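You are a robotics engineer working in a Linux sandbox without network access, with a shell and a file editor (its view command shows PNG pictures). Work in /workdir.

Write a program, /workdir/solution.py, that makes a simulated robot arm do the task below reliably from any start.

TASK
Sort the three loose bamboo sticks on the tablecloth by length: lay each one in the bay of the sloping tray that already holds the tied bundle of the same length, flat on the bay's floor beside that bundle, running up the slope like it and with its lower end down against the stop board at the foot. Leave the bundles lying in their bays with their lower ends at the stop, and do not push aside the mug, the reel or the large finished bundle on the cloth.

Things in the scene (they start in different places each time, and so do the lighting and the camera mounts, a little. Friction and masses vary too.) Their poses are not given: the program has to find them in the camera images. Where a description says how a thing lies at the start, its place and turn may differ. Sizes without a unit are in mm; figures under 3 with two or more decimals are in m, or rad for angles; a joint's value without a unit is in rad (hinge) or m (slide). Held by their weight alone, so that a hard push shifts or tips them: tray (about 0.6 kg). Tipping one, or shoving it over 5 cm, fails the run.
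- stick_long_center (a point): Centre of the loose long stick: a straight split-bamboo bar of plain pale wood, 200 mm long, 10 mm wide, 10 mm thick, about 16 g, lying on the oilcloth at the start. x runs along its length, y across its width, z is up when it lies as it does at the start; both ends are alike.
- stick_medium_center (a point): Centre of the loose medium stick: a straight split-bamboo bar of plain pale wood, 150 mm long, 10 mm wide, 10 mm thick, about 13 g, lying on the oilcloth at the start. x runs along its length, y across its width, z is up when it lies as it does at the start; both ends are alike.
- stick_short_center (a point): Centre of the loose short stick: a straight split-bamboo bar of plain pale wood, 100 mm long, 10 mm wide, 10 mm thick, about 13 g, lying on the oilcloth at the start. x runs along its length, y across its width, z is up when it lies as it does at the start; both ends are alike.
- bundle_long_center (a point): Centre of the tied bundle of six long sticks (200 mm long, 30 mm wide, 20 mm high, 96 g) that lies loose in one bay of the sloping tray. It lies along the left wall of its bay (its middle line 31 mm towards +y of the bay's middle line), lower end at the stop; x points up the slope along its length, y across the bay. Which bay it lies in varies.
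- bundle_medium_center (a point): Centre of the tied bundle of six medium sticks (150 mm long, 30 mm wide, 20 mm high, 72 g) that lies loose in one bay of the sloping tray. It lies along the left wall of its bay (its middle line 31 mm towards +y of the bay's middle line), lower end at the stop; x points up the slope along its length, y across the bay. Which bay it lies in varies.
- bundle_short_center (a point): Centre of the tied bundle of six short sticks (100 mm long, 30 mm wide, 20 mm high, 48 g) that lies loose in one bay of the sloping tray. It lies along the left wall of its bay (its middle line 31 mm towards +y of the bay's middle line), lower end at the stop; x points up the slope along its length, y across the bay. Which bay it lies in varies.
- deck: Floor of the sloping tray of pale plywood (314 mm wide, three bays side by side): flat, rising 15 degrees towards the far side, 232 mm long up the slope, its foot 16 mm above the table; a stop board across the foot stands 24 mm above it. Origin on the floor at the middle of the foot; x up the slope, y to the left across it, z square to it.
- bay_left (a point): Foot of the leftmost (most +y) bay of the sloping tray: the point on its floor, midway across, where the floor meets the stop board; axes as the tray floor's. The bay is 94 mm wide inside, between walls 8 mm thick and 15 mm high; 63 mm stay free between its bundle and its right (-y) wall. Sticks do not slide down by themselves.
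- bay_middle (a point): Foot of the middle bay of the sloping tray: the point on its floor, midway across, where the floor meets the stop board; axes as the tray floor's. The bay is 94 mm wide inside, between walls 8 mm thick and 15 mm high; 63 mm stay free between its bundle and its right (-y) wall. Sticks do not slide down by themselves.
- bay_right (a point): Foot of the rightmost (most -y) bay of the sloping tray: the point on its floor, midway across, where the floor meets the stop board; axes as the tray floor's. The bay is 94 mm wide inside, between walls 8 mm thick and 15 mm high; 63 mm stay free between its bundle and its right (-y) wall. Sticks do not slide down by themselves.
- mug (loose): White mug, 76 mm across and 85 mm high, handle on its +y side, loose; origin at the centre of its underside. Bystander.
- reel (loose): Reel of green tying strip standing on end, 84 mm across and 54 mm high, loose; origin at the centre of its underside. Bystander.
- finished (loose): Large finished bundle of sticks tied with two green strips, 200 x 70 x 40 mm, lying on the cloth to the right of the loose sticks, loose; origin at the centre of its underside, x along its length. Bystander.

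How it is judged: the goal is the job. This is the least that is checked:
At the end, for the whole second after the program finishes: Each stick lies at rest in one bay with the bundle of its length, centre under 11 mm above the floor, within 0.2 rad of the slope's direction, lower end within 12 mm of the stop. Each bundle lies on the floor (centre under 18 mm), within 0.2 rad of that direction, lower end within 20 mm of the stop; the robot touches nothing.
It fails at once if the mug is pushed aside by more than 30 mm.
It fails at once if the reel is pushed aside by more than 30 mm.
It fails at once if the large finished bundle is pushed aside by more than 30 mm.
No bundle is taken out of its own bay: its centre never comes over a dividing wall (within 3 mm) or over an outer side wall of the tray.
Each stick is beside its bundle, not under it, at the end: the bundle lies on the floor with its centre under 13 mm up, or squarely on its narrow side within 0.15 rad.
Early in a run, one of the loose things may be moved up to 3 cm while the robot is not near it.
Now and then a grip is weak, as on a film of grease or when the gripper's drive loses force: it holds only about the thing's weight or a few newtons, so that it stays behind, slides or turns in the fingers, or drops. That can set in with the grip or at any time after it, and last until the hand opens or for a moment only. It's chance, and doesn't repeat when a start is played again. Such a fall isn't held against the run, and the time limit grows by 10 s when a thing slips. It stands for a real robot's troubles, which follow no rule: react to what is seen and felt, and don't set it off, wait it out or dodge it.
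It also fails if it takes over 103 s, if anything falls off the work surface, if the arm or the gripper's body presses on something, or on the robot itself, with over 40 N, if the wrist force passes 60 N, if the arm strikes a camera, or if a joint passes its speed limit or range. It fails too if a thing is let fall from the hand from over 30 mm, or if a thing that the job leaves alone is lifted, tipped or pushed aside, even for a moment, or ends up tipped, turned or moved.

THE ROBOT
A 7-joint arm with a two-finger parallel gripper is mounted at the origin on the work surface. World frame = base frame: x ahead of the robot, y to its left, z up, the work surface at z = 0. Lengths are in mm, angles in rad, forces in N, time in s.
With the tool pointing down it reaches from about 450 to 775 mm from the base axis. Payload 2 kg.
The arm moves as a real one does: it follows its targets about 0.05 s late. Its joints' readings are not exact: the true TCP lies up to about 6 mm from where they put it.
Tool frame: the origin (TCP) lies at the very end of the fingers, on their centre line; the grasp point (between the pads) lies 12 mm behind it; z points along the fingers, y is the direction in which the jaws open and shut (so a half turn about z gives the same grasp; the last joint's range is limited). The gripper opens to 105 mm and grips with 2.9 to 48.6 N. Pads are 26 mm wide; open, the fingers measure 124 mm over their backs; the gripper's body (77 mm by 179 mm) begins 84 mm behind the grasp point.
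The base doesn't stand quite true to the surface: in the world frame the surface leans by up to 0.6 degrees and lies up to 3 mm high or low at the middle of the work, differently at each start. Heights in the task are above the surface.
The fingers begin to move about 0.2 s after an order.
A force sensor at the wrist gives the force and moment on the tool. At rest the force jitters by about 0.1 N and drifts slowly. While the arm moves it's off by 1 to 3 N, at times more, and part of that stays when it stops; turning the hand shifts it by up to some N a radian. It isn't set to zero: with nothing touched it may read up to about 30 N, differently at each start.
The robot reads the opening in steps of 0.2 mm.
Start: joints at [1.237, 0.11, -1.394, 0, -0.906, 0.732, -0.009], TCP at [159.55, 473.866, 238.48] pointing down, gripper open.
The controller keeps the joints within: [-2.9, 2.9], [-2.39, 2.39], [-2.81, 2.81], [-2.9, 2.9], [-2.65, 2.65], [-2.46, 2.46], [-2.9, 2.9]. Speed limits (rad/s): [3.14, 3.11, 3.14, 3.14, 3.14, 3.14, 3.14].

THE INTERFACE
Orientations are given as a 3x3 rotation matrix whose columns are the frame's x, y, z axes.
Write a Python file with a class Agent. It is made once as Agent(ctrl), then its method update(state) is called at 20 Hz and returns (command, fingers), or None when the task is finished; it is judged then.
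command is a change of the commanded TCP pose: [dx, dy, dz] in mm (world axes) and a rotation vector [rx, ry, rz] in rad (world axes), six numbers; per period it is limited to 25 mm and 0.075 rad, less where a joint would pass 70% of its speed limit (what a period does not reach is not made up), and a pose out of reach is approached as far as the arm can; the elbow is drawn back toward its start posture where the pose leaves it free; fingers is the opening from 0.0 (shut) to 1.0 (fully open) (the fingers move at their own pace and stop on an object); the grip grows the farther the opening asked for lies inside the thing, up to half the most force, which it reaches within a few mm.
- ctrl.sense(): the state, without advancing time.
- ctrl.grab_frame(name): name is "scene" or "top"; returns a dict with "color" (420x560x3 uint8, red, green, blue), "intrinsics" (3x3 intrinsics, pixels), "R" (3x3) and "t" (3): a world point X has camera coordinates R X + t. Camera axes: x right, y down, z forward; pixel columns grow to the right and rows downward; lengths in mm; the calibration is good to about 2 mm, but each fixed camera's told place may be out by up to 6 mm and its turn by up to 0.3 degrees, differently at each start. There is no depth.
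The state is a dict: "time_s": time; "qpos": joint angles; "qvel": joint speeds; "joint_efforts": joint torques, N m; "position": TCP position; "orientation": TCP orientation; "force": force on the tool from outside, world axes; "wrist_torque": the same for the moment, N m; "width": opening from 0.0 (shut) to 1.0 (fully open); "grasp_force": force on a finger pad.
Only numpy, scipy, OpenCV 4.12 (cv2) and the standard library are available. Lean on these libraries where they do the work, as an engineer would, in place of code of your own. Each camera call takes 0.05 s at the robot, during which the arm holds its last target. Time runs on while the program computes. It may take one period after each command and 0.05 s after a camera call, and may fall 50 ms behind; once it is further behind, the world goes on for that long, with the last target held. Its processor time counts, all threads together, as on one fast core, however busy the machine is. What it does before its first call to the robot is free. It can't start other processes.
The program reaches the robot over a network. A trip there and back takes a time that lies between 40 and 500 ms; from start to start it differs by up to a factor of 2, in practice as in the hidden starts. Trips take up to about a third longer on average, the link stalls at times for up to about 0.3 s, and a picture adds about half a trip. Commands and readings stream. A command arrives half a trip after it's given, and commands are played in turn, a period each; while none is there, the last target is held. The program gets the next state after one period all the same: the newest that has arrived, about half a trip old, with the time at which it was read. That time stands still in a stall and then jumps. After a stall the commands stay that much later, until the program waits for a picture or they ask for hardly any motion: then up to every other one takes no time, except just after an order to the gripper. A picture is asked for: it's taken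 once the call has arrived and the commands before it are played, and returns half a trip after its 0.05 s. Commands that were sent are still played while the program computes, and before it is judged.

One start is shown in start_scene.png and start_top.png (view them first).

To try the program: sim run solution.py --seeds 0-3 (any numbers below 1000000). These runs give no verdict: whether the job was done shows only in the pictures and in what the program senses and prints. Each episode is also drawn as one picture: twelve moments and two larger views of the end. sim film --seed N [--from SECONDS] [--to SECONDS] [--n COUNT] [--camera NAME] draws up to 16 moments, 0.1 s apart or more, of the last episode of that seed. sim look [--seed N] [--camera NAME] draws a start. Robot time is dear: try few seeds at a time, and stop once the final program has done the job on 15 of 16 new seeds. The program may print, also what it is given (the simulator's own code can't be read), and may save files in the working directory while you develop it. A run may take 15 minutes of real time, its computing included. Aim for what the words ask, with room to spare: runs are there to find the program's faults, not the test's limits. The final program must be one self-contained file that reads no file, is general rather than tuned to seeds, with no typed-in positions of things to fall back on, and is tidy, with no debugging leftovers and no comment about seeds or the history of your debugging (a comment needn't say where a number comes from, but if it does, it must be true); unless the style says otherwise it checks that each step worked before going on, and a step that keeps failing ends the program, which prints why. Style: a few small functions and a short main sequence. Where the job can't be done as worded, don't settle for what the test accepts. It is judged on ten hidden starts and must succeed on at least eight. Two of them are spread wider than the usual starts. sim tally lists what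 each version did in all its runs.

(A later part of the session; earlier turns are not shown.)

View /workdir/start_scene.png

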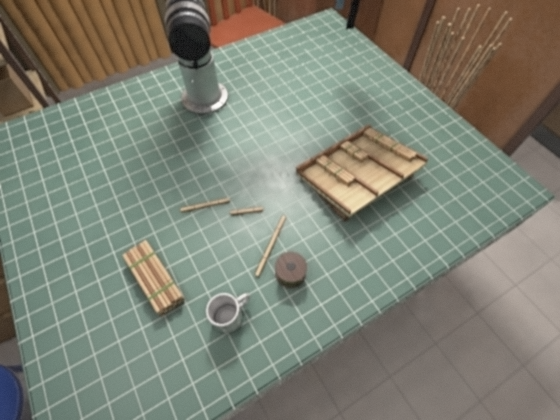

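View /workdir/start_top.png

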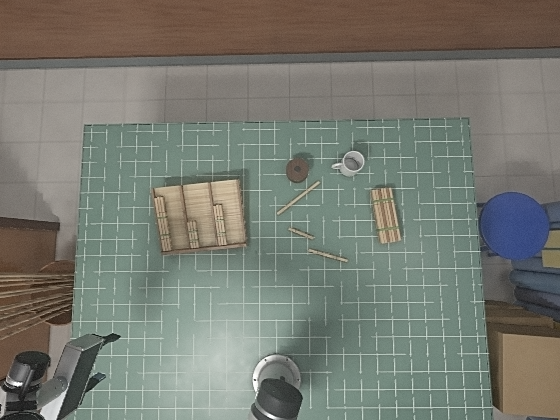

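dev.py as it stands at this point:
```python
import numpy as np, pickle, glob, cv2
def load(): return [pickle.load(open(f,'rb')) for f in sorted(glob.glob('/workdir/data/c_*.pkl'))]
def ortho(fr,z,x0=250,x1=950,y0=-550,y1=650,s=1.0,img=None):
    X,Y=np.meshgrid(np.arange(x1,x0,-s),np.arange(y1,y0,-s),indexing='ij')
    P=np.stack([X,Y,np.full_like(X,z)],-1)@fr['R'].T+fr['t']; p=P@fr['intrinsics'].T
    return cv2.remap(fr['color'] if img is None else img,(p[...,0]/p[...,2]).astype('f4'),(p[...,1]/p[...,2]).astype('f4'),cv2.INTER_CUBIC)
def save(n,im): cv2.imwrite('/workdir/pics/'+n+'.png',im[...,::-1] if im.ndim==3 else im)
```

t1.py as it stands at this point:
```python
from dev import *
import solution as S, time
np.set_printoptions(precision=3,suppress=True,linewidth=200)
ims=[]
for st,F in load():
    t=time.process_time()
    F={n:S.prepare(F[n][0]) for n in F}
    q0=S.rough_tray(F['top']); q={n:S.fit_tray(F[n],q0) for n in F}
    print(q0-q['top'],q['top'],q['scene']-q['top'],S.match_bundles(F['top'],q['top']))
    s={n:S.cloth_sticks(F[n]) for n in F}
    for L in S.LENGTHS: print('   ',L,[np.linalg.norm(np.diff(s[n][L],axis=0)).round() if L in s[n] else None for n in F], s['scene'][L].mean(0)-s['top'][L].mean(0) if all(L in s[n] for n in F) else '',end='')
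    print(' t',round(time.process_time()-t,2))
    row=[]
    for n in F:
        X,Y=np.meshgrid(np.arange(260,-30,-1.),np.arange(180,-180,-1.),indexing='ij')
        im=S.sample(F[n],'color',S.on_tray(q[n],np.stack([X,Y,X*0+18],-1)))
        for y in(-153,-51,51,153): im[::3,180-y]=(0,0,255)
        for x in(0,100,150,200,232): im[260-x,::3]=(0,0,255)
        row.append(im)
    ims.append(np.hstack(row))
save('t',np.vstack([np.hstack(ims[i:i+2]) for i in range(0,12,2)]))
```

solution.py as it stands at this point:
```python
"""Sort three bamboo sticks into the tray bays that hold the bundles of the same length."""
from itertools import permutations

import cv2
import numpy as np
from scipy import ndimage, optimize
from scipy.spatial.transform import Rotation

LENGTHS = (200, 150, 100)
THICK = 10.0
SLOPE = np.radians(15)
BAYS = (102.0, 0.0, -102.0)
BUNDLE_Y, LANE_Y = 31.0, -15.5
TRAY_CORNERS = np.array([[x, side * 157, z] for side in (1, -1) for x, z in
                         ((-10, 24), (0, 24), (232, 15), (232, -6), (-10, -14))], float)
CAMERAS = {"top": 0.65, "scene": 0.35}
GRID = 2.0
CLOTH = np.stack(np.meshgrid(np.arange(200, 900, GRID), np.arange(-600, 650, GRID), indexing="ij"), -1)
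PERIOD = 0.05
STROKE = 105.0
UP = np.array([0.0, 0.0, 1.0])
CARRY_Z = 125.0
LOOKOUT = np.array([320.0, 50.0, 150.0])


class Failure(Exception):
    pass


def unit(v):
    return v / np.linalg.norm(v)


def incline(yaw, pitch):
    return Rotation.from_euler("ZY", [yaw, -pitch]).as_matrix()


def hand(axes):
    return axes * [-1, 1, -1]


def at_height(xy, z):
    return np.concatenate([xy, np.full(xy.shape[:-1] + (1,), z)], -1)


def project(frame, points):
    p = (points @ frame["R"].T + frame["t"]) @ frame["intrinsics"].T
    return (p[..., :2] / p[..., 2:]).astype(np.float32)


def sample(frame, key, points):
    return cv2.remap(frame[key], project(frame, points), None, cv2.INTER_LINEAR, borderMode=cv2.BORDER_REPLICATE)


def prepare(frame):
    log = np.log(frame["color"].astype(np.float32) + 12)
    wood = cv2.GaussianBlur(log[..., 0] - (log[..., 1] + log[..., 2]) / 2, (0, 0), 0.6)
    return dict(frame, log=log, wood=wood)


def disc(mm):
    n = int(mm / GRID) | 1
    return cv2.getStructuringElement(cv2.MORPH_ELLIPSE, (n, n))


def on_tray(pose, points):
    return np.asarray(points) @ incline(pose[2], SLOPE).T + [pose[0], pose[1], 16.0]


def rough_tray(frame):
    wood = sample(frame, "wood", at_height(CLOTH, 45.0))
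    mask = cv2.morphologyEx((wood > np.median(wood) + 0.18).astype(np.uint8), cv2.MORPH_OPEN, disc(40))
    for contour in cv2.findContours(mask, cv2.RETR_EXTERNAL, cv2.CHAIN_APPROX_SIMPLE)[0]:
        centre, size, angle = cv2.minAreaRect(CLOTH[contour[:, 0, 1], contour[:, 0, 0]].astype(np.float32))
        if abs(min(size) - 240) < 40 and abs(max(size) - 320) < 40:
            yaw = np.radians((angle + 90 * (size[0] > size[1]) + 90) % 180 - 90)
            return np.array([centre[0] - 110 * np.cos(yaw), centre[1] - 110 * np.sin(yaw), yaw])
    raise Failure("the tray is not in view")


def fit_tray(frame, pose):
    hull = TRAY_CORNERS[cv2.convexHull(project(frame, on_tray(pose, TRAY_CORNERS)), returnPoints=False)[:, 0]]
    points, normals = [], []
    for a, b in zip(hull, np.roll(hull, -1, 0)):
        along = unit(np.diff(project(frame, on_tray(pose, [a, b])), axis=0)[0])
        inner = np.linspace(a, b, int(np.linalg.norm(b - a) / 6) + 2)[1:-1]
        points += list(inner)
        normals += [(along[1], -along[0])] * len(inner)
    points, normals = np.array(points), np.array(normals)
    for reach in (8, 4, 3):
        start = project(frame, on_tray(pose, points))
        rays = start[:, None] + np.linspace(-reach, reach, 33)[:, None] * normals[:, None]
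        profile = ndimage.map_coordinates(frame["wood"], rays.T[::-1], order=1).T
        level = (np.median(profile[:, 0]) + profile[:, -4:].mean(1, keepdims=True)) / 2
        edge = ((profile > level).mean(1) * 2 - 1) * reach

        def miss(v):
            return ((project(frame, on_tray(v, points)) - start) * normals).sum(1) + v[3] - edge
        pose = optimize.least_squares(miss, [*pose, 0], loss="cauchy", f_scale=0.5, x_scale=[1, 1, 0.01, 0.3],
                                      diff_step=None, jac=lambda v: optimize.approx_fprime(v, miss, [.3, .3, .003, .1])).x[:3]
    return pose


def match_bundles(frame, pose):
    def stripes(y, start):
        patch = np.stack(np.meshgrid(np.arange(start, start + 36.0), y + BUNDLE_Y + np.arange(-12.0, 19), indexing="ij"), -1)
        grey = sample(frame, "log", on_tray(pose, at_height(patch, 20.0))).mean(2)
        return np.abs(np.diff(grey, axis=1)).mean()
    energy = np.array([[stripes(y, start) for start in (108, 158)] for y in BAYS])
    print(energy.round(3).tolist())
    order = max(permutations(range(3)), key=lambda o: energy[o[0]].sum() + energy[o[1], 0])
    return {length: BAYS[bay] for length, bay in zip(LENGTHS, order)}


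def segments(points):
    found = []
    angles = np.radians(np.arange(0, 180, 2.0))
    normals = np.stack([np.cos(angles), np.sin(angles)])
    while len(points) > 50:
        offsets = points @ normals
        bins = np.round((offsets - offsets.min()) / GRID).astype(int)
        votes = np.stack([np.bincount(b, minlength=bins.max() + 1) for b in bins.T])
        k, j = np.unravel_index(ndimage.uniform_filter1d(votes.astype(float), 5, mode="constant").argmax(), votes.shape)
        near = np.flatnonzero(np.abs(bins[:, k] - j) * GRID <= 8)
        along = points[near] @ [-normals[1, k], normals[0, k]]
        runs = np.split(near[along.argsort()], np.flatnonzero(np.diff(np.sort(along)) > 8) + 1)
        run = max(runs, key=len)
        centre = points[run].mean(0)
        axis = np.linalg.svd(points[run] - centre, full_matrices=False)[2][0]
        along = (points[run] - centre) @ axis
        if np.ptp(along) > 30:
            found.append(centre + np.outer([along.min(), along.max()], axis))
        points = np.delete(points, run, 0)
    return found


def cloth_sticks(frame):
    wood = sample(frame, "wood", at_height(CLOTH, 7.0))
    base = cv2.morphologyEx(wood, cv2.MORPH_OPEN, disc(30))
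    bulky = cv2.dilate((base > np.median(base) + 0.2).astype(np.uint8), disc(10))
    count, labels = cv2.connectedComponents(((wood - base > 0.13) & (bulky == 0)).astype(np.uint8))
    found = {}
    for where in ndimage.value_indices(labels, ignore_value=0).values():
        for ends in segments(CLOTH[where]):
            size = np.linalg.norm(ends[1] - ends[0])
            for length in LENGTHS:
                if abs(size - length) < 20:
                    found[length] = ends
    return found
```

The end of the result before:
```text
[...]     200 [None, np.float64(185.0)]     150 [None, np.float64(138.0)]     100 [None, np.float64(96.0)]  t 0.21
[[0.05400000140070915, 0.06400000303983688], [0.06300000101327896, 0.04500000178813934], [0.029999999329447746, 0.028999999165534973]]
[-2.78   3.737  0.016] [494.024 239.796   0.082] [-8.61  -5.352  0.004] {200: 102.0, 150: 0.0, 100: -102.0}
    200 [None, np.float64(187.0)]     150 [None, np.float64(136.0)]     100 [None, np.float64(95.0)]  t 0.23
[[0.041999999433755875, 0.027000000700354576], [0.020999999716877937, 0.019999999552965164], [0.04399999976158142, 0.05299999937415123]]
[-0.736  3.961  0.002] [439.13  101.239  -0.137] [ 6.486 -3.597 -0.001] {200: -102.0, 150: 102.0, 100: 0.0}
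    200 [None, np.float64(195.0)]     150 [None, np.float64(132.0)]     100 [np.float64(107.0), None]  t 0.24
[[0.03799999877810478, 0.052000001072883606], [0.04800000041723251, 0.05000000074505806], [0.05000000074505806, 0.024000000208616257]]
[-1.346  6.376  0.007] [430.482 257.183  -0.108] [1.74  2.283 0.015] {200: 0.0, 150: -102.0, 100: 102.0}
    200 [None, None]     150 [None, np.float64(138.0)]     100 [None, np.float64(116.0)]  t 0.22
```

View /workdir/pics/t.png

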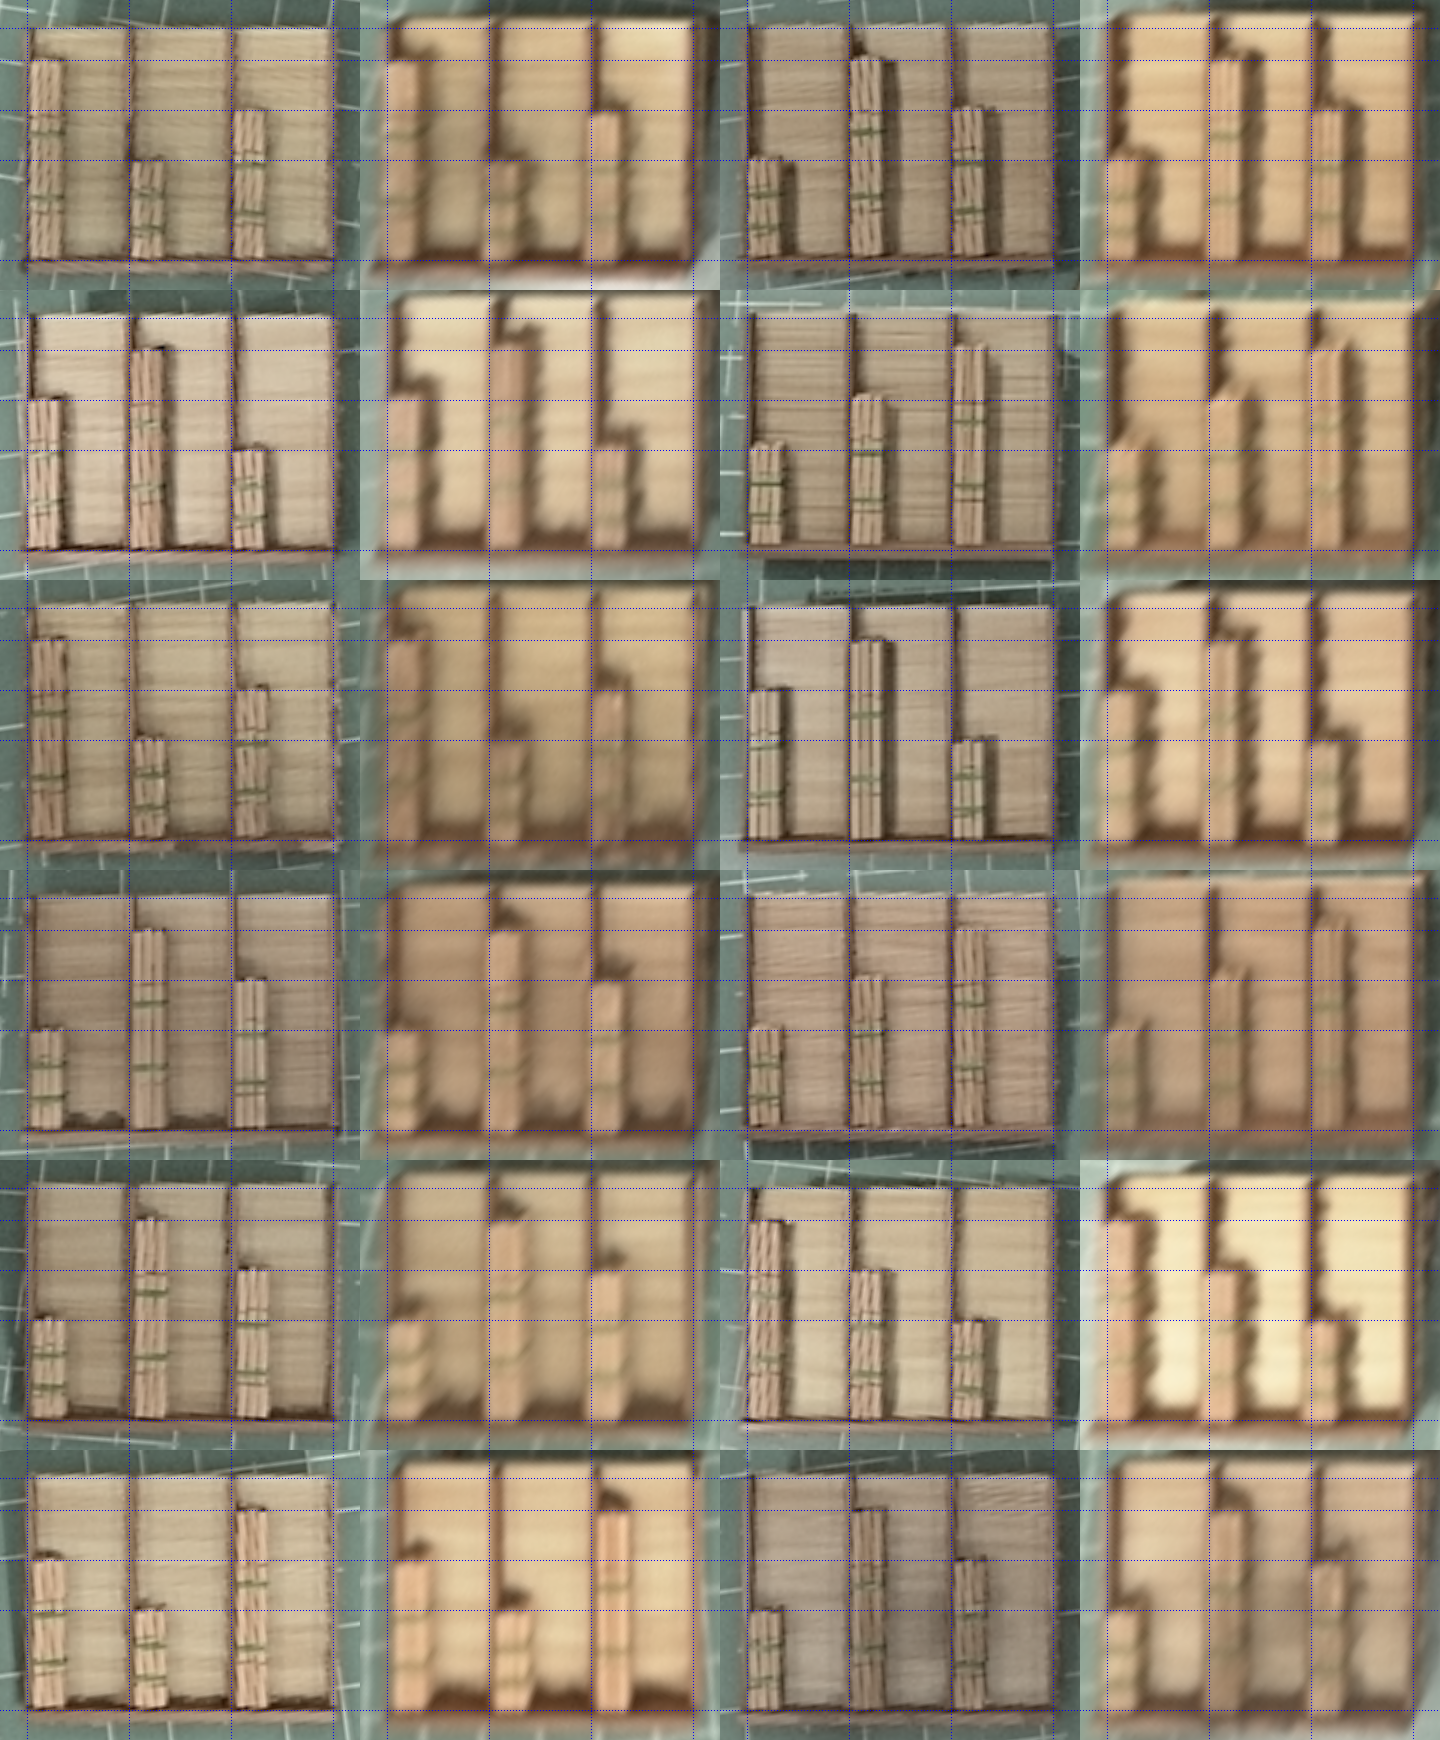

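```bash
cd /workdir; cat > t2.py <<'E'
from dev import *
import solution as S, time
from itertools import permutations
np.set_printoptions(precision=3,suppress=True,linewidth=200)
truth=['LSM','SLM','MLS','SML','LSM','MLS','SLM','SML','SLM','LMS','MSL','SLM']
W=[]
for (st,F),T in zip(load(),truth):
    F={n:S.prepare(F[n][0]) for n in F}
    q=S.fit_tray(F['top'],S.rough_tray(F['top']))
    def pat(y,a,b,y0,y1):
        patch=np.stack(np.meshgrid(np.arange(a,b,2.),y+np.arange(y0,y1,2.),indexing='ij'),-1)
        return S.sample(F['top'],'log',S.on_tray(q,S.at_height(patch,20.)))
    tr=np.array([[c!='S',c=='L'] for c in T])
    out=[]
    for y0,y1 in((10,38),(14,36)):
      for k in(1,2):
        e=np.array([[np.abs(np.diff(pat(y,a,a+38,y0,y1).mean(2),k,axis=1)).mean() for a in(108,158)] for y in S.BAYS])
        out.append((e[tr].min()/e[~tr].max()))
    print(T,np.array(out))
    r=[]
    for n in F:
        w=S.sample(F[n],'wood',S.at_height(S.CLOTH,7.)); w=cv2.GaussianBlur(w,(0,0),1); th=w-cv2.morphologyEx(w,cv2.MORPH_OPEN,S.disc(40))
        r.append(cv2.applyColorMap(np.clip(th*1000,0,255).astype('u1'),cv2.COLORMAP_JET)[::-1,::-1,::-1][:300,150:])
    W.append(np.hstack(r))
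save('w',np.vstack([np.hstack(W[i:i+2]) for i in range(0,12,2)]))
E
python3 t2.py
```

View /workdir/pics/w.png

```text
LSM [5.007 5.991 4.209 5.343]
SLM [3.138 6.04  4.412 6.329]
MLS [5.078 8.299 5.197 6.993]
SML [2.815 3.767 2.937 3.954]
LSM [3.527 5.957 3.665 5.216]
MLS [6.043 8.049 7.36  9.22 ]
SLM [3.666 5.229 3.423 4.855]
SML [5.4   7.566 4.838 9.487]
SLM [3.381 3.997 3.033 3.925]
LMS [5.313 7.557 8.018 9.14 ]
MSL [2.556 3.803 2.264 3.886]
SLM [4.871 6.731 3.863 6.961]
```

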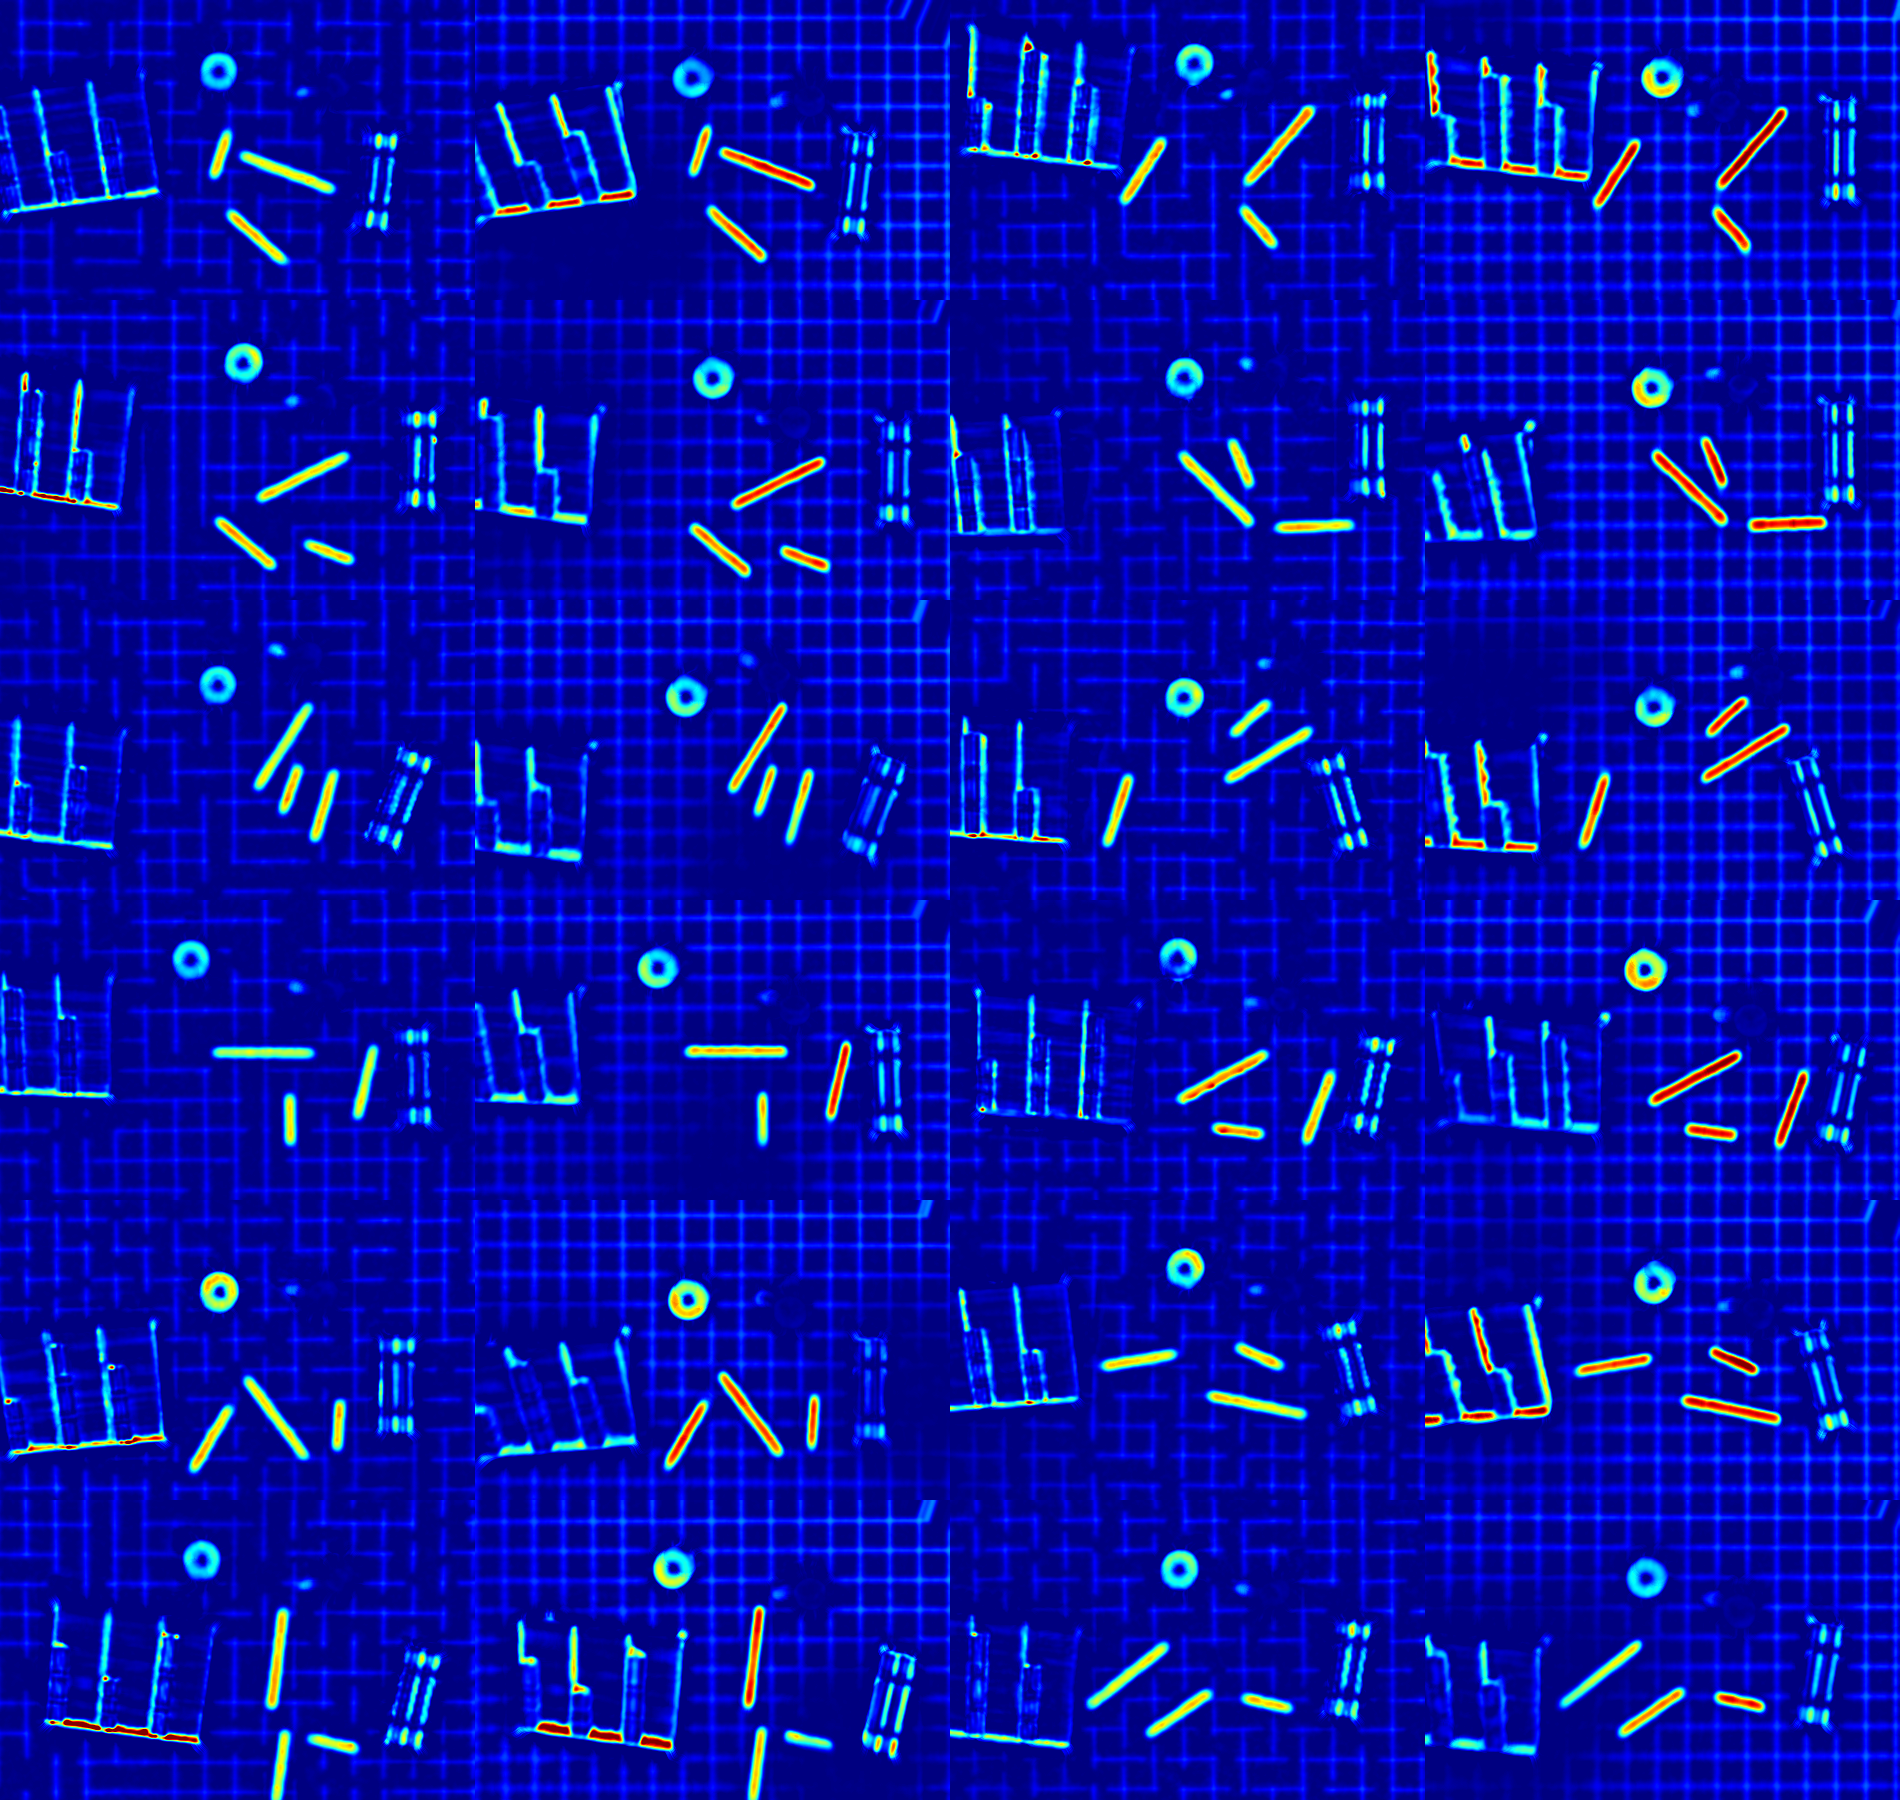

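```bash
cd /workdir; python3 - <<'E'
s=open('solution.py').read()
a=s.index('def match_bundles'); b=s.index('def segments')
s=s[:a]+'''def match_bundles(frame, pose):
    def stripes(y, start):
        patch = plane(np.arange(start, start + 38, GRID), y + np.arange(12, 38, GRID))
        grey = sample(frame, "log", on_tray(pose, at_height(patch, 20.0))).mean(2)
        return np.abs(np.diff(grey, 2, axis=1)).mean()
    energy = np.array([[stripes(y, start) for start in (108, 158)] for y in BAYS])
    order = max(permutations(range(3)), key=lambda o: energy[o[0]].sum() + energy[o[1], 0])
    return {length: BAYS[bay] for length, bay in zip(LENGTHS, order)}


'''+s[b:]
s=s.replace('def at_height','''def plane(xs, ys):
    return np.stack(np.meshgrid(xs, ys, indexing="ij"), -1)


def at_height''')
s=s.replace('''7.0))
    base = cv2.morphologyEx(wood, cv2.MORPH_OPEN, disc(30))''','''7.0))
    wood = cv2.GaussianBlur(wood, (0, 0), 1)
    base = cv2.morphologyEx(wood, cv2.MORPH_OPEN, disc(40))''').replace('base > 0.13','base > 0.075').replace('<= 8)','<= 10)').replace('[320.0, 50.0, 150.0]','[320.0, 80.0, 150.0]')
s+='''

class Arm:
    def __init__(self, state):
        self.state = state
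        self.position, self.rotation = state["position"].copy(), state["orientation"].copy()
        self.opening = STROKE

    def step(self, position, rotation):
        change = np.r_[position - self.position, Rotation.from_matrix(rotation @ self.rotation.T).as_rotvec()]
        self.position, self.rotation = position, rotation
        yield change, self.opening / STROKE

    def wait(self, seconds):
        for _ in range(round(seconds / PERIOD)):
            yield from self.step(self.position, self.rotation)

    def move(self, position, rotation=None, speed=280.0):
        start, first = self.position, self.rotation
        turn = Rotation.from_matrix((first if rotation is None else rotation) @ first.T).as_rotvec()
        distance, angle = np.linalg.norm(position - start), np.linalg.norm(turn)
        seconds = max(distance / speed, angle / 0.9, (angle + distance / 400) / 1.3, np.sqrt(distance / 300), PERIOD)
        for u in (1 - np.cos(np.linspace(0, np.pi, int(np.ceil(seconds / PERIOD)) + 1)[1:])) / 2:
            yield from self.step(start + u * (position - start), Rotation.from_rotvec(u * turn).as_matrix() @ first)

    def settle(self):
        for _ in range(30):
            yield from self.wait(PERIOD)
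            if np.linalg.norm(self.state["position"] - self.position) < 2.5 and np.abs(self.state["qvel"]).max() < 0.03:
                return
        print("not settled", self.state["position"] - self.position)

    def feel(self, direction, distance, force, speed=5.0):
        forces = []
        for _ in range(3):
            yield from self.wait(PERIOD)
            forces.append(self.state["force"])
        rest, start = np.mean(forces, 0), self.position
        for _ in range(int((distance / speed + 3) / PERIOD)):
            if (rest - self.state["force"]) @ direction > force:
                return self.position + direction * ((self.state["position"] - self.position) @ direction)
            if (self.state["position"] - start) @ direction > distance:
                break
            lead = (self.position - self.state["position"]) @ direction
            yield from self.step(self.position + direction * speed * PERIOD * (lead < 2.6), self.rotation)
        return None

    def fingers(self, opening):
        self.opening = opening
        yield from self.wait(0.8)

    def holding(self):
        return 7 < self.state["width"] * STROKE < 16


class Agent:
    def __init__(self, ctrl):
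        self.ctrl = ctrl
        self.arm = Arm(ctrl.sense())
        self.steps = self.main()

    def update(self, state):
        self.arm.state = state
        return next(self.steps, None)

    def look(self):
        return {name: prepare(self.ctrl.grab_frame(name)) for name in CAMERAS}

    def main(self):
        arm = self.arm
        table = None
        for length in LENGTHS + (0,):
            arm.opening = 42
            yield from arm.move(LOOKOUT, hand(incline(0, SLOPE)))
            yield from arm.wait(0.15)
            frames = self.look()
            if not length: return
            rough = rough_tray(frames["top"])
            poses = {n: fit_tray(f, rough) for n, f in frames.items()}
            tray = sum(w * poses[n] for n, w in CAMERAS.items())
            if table is None: bays = match_bundles(frames["top"], poses["top"])
            ends = {n: cloth_sticks(f)[length] for n, f in frames.items()}
            centre = sum(w * ends[n].mean(0) for n, w in CAMERAS.items())
            d = ends["top"][1] - ends["top"][0]
            yaw = (np.arctan2(d[1], d[0]) + np.pi / 2) % np.pi - np.pi / 2
            yield from arm.move(np.r_[centre, CARRY_Z], hand(incline(yaw, 0)))
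            yield from arm.move(np.r_[centre, 14 if table is None else table + 6])
            yield from arm.settle()
            hit = yield from arm.feel(-UP, 28, 3)
            table = hit[2]
            yield from arm.move(hit + 1.5 * UP)
            yield from arm.wait(0.2)
            yield from arm.fingers(0)
            print(length, "table", table, arm.state["width"] * STROKE, arm.state["grasp_force"], arm.state["time_s"])
            yield from arm.move(np.r_[centre, CARRY_Z])
            yield from arm.move(LOOKOUT, hand(incline(0, SLOPE)))
            yield from arm.wait(0.15)
            self.look()
            axes = incline(tray[2], SLOPE)
            spot = on_tray(tray, [length / 2 + 18, bays[length] + LANE_Y, 2]) + table * UP
            yield from arm.move(spot + 70 * axes[:, 2], hand(axes))
            yield from arm.move(spot + 9 * axes[:, 2])
            yield from arm.settle()
            hit = yield from arm.feel(-axes[:, 2], 20, 5)
            print("floor", (hit - spot) @ axes[:, 2], arm.state["time_s"])
            yield from arm.move(hit + 4 * axes[:, 2])
            yield from arm.wait(0.4)
            hit = yield from arm.feel(-axes[:, 0], 36, 1.5, 6)
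            print("stop", None if hit is None else (hit - spot) @ axes[:, 0] + 18, arm.state["time_s"])
            yield from arm.move((arm.position if hit is None else hit) + axes @ [0.5, 0, -3.5])
            yield from arm.wait(0.2)
            yield from arm.fingers(18)
            yield from arm.move(arm.position + 70 * axes[:, 2])
'''
open('solution.py','w').write(s)
E
cat > mkdev.sh <<'E'
# builds a logging copy of the solution
cat solution.py > devrun.py
cat >> devrun.py <<'P'

import pickle, time as _t
_Base = Agent
class _Ctrl:
    def __init__(s, c, pics): s.c, s.pics = c, pics
    def sense(s): return s.c.sense()
    def grab_frame(s, n):
        f = s.c.grab_frame(n); s.pics.append((n, s.c.sense(), dict(f))); return f
class Agent(_Base):
    def __init__(s, ctrl):
        s._pics, s._log = [], []
        super().__init__(_Ctrl(ctrl, s._pics))
    def update(s, st):
        r = None
        try:
            r = super().update(st)
            s._log.append((st, s.arm.position.copy(), s.arm.opening))
            return r
        finally:
            if r is None:
                n = '/workdir/data/r_%d.pkl' % (_t.time() * 1000 % 1e9); print(n)
                pickle.dump((s._log, s._pics), open(n, 'wb'))
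P
E
sed -i '/print(energy/d' solution.py; python3 t1.py | cut -c1-250; sh mkdev.sh; sim run devrun.py --seeds 0-1
```

```text
[-2.454  6.047 -0.003] [499.279 179.533   0.135] [ 10.584 -15.692   0.012] {200: 102.0, 150: -102.0, 100: 0.0}
    200 [np.float64(198.0), np.float64(181.0)] [ -6.416 -12.847]    150 [np.float64(155.0), np.float64(139.0)] [-3.315 -3.818]    100 [np.float64(99.0), np.float64(106.0)] [ 6.96  -9.009] t 0.53
[-0.252  5.178  0.008] [581.873 159.908  -0.128] [-5.583 -0.836  0.017] {200: 0.0, 150: -102.0, 100: 102.0}
    200 [np.float64(207.0), np.float64(211.0)] [-5.742  4.4  ]    150 [np.float64(135.0), np.float64(136.0)] [  34.319 -230.187]    100 [np.float64(81.0), np.float64(114.0)] [-124.299   22.769] t 0.37
[-0.955  7.379  0.001] [509.399 257.756  -0.146] [-16.814   4.282   0.002] {200: 0.0, 150: 102.0, 100: -102.0}
    200 [np.float64(200.0), np.float64(193.0)] [-22.59   -2.309]    150 [np.float64(151.0), np.float64(140.0)] [-20.158   9.018]    100 [np.float64(103.0), np.float64(90.0)] [-22.688   5.307] t 0.42
[-2.293  5.728  0.007] [435.41  267.006   0.028] [ 4.901 -2.966  0.002] {200: -102.0, 150: 0.0, 100: 102.0}
    200 [np.float64(202.0), np.float64(205.0)] [2.765 3.224]    150 [np.float64(138.0), np.float64(146.0)] [6.876 6.034]    100 [np.float64(103.0), np.float64(109.0)] [1.347 4.083] t 0.38
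[-1.315  5.615  0.005] [426.904 270.752  -0.135] [-3.49  -0.937  0.014] {200: 102.0, 150: -102.0, 100: 0.0}
    200 [np.float64(200.0), np.float64(200.0)] [-8.205 -4.93 ]    150 [np.float64(148.0), np.float64(152.0)] [-0.538 -0.819]    100 [np.float64(82.0), np.float64(103.0)] [-2.347 12.001] t 0.41
[-2.36   3.405  0.023] [430.973 262.567  -0.068] [-0.697 -7.869  0.012] {200: 0.0, 150: 102.0, 100: -102.0}
    200 [np.float64(200.0), np.float64(190.0)] [12.924  2.186]    150 [np.float64(150.0), np.float64(158.0)] [ 1.102 -1.874]    100 [np.float64(102.0), np.float64(89.0)] [9.303 6.305] t 0.4
[-1.044  5.834  0.004] [515.936 276.928  -0.039] [ 4.626 -1.151  0.008] {200: 0.0, 150: -102.0, 100: 102.0}
    200 [np.float64(196.0), np.float64(202.0)] [2.549 4.996]    150 [np.float64(149.0), np.float64(161.0)] [3.653 4.524]    100 [np.float64(100.0), np.float64(100.0)] [2.001 5.05 ] t 0.4
[-1.694  6.    -0.003] [468.834 135.587  -0.078] [-0.03   4.018 -0.01 ] {200: -102.0, 150: 0.0, 100: 102.0}
    200 [np.float64(203.0), np.float64(182.0)] [7.523 9.745]    150 [np.float64(136.0), np.float64(140.0)] [-3.907  3.254]    100 [np.float64(103.0), np.float64(91.0)] [9.884 4.151] t 0.38
[-1.998  5.028  0.002] [413.174 169.549   0.086] [11.232 -9.6   -0.   ] {200: 0.0, 150: -102.0, 100: 102.0}
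    200 [np.float64(202.0), np.float64(204.0)] [8.094 0.9  ]    150 [np.float64(132.0), np.float64(157.0)] [-1.166 -7.978]    100 [np.float64(99.0), np.float64(107.0)] [5.994 0.936] t 0.26
[-2.78   3.737  0.016] [494.024 239.796   0.082] [-8.61  -5.352  0.004] {200: 102.0, 150: 0.0, 100: -102.0}
    200 [np.float64(200.0), np.float64(203.0)] [-8.78   0.733]    150 [np.float64(134.0), np.float64(134.0)] [10.411  2.246]    100 [np.float64(102.0), np.float64(92.0)] [ 1.626 -2.272] t 0.4
[-0.736  3.961  0.002] [439.13  101.239  -0.137] [ 6.486 -3.597 -0.001] {200: -102.0, 150: 102.0, 100: 0.0}
    200 [np.float64(201.0), np.float64(206.0)] [ 3.098 -2.141]    150 [np.float64(149.0), np.float64(154.0)] [ 3.929 -3.566]    100 [np.float64(85.0), np.float64(95.0)] [105.111 -14.225] t 0.33
[-1.346  6.376  0.007] [430.482 257.183  -0.108] [1.74  2.283 0.015] {200: 0.0, 150: -102.0, 100: 102.0}
    200 [np.float64(200.0), np.float64(201.0)] [3.205 4.149]    150 [np.float64(132.0), np.float64(156.0)] [-96.196 -84.166]    100 [np.float64(91.0), np.float64(91.0)] [1.937 6.007] t 0.25
seed 0: ran (65.0 s, 0.58 s of it while the program computed)
  peaks (forces smoothed over 0.04 s; joint_speed as a share of its limit): {'wrist_N': 16.79, 'joint_speed': 0.71}
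  printed:
    200 table 5.378259798823965 9.833143183114661 24.46627583121881 8.7917
    floor -0.15486798809590266 16.2417
    stop -0.12093914819622498 20.7083
    150 table 4.938712195129404 9.833143183114661 24.603383695939556 30.15
    floor 1.1011388471712946 37.1417
    stop 6.156111635265171 40.5917
    100 table 4.365874880556262 9.833143183114661 24.592041363503085 50.1083
    floor -0.10401126844900418 57.1083
    stop 4.589026107513044 60.4667
    /workdir/data/r_216934154.pkl
seed 1: ran (63.83 s, 0.59 s of it while the program computed)
  peaks (forces smoothed over 0.04 s; joint_speed as a share of its limit): {'wrist_N': 15.91, 'joint_speed': 0.71}
  printed:
    200 table 4.1905801358769965 9.833143183114661 25.58204801127431 8.9167
    floor -3.174435916867581 17.0917
    stop 8.5021973394428 19.9417
    150 table 4.326856909978593 9.833143183114661 24.809344949608203 28.7333
    floor -3.0891993829383537 35.925
    stop 6.917371972025979 39.3917
    100 table 3.7724550551017315 9.833143183114661 24.619834759505466 48.0333
    floor -2.6180729521328074 55.1083
    stop -0.24106739542933653 59.3083
    /workdir/data/r_216934676.pkl
seed 0 drawn, picture: /workdir/pics/film_15_0.png
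seed 1 drawn, picture: /workdir/pics/film_15_1.png
2 run
```

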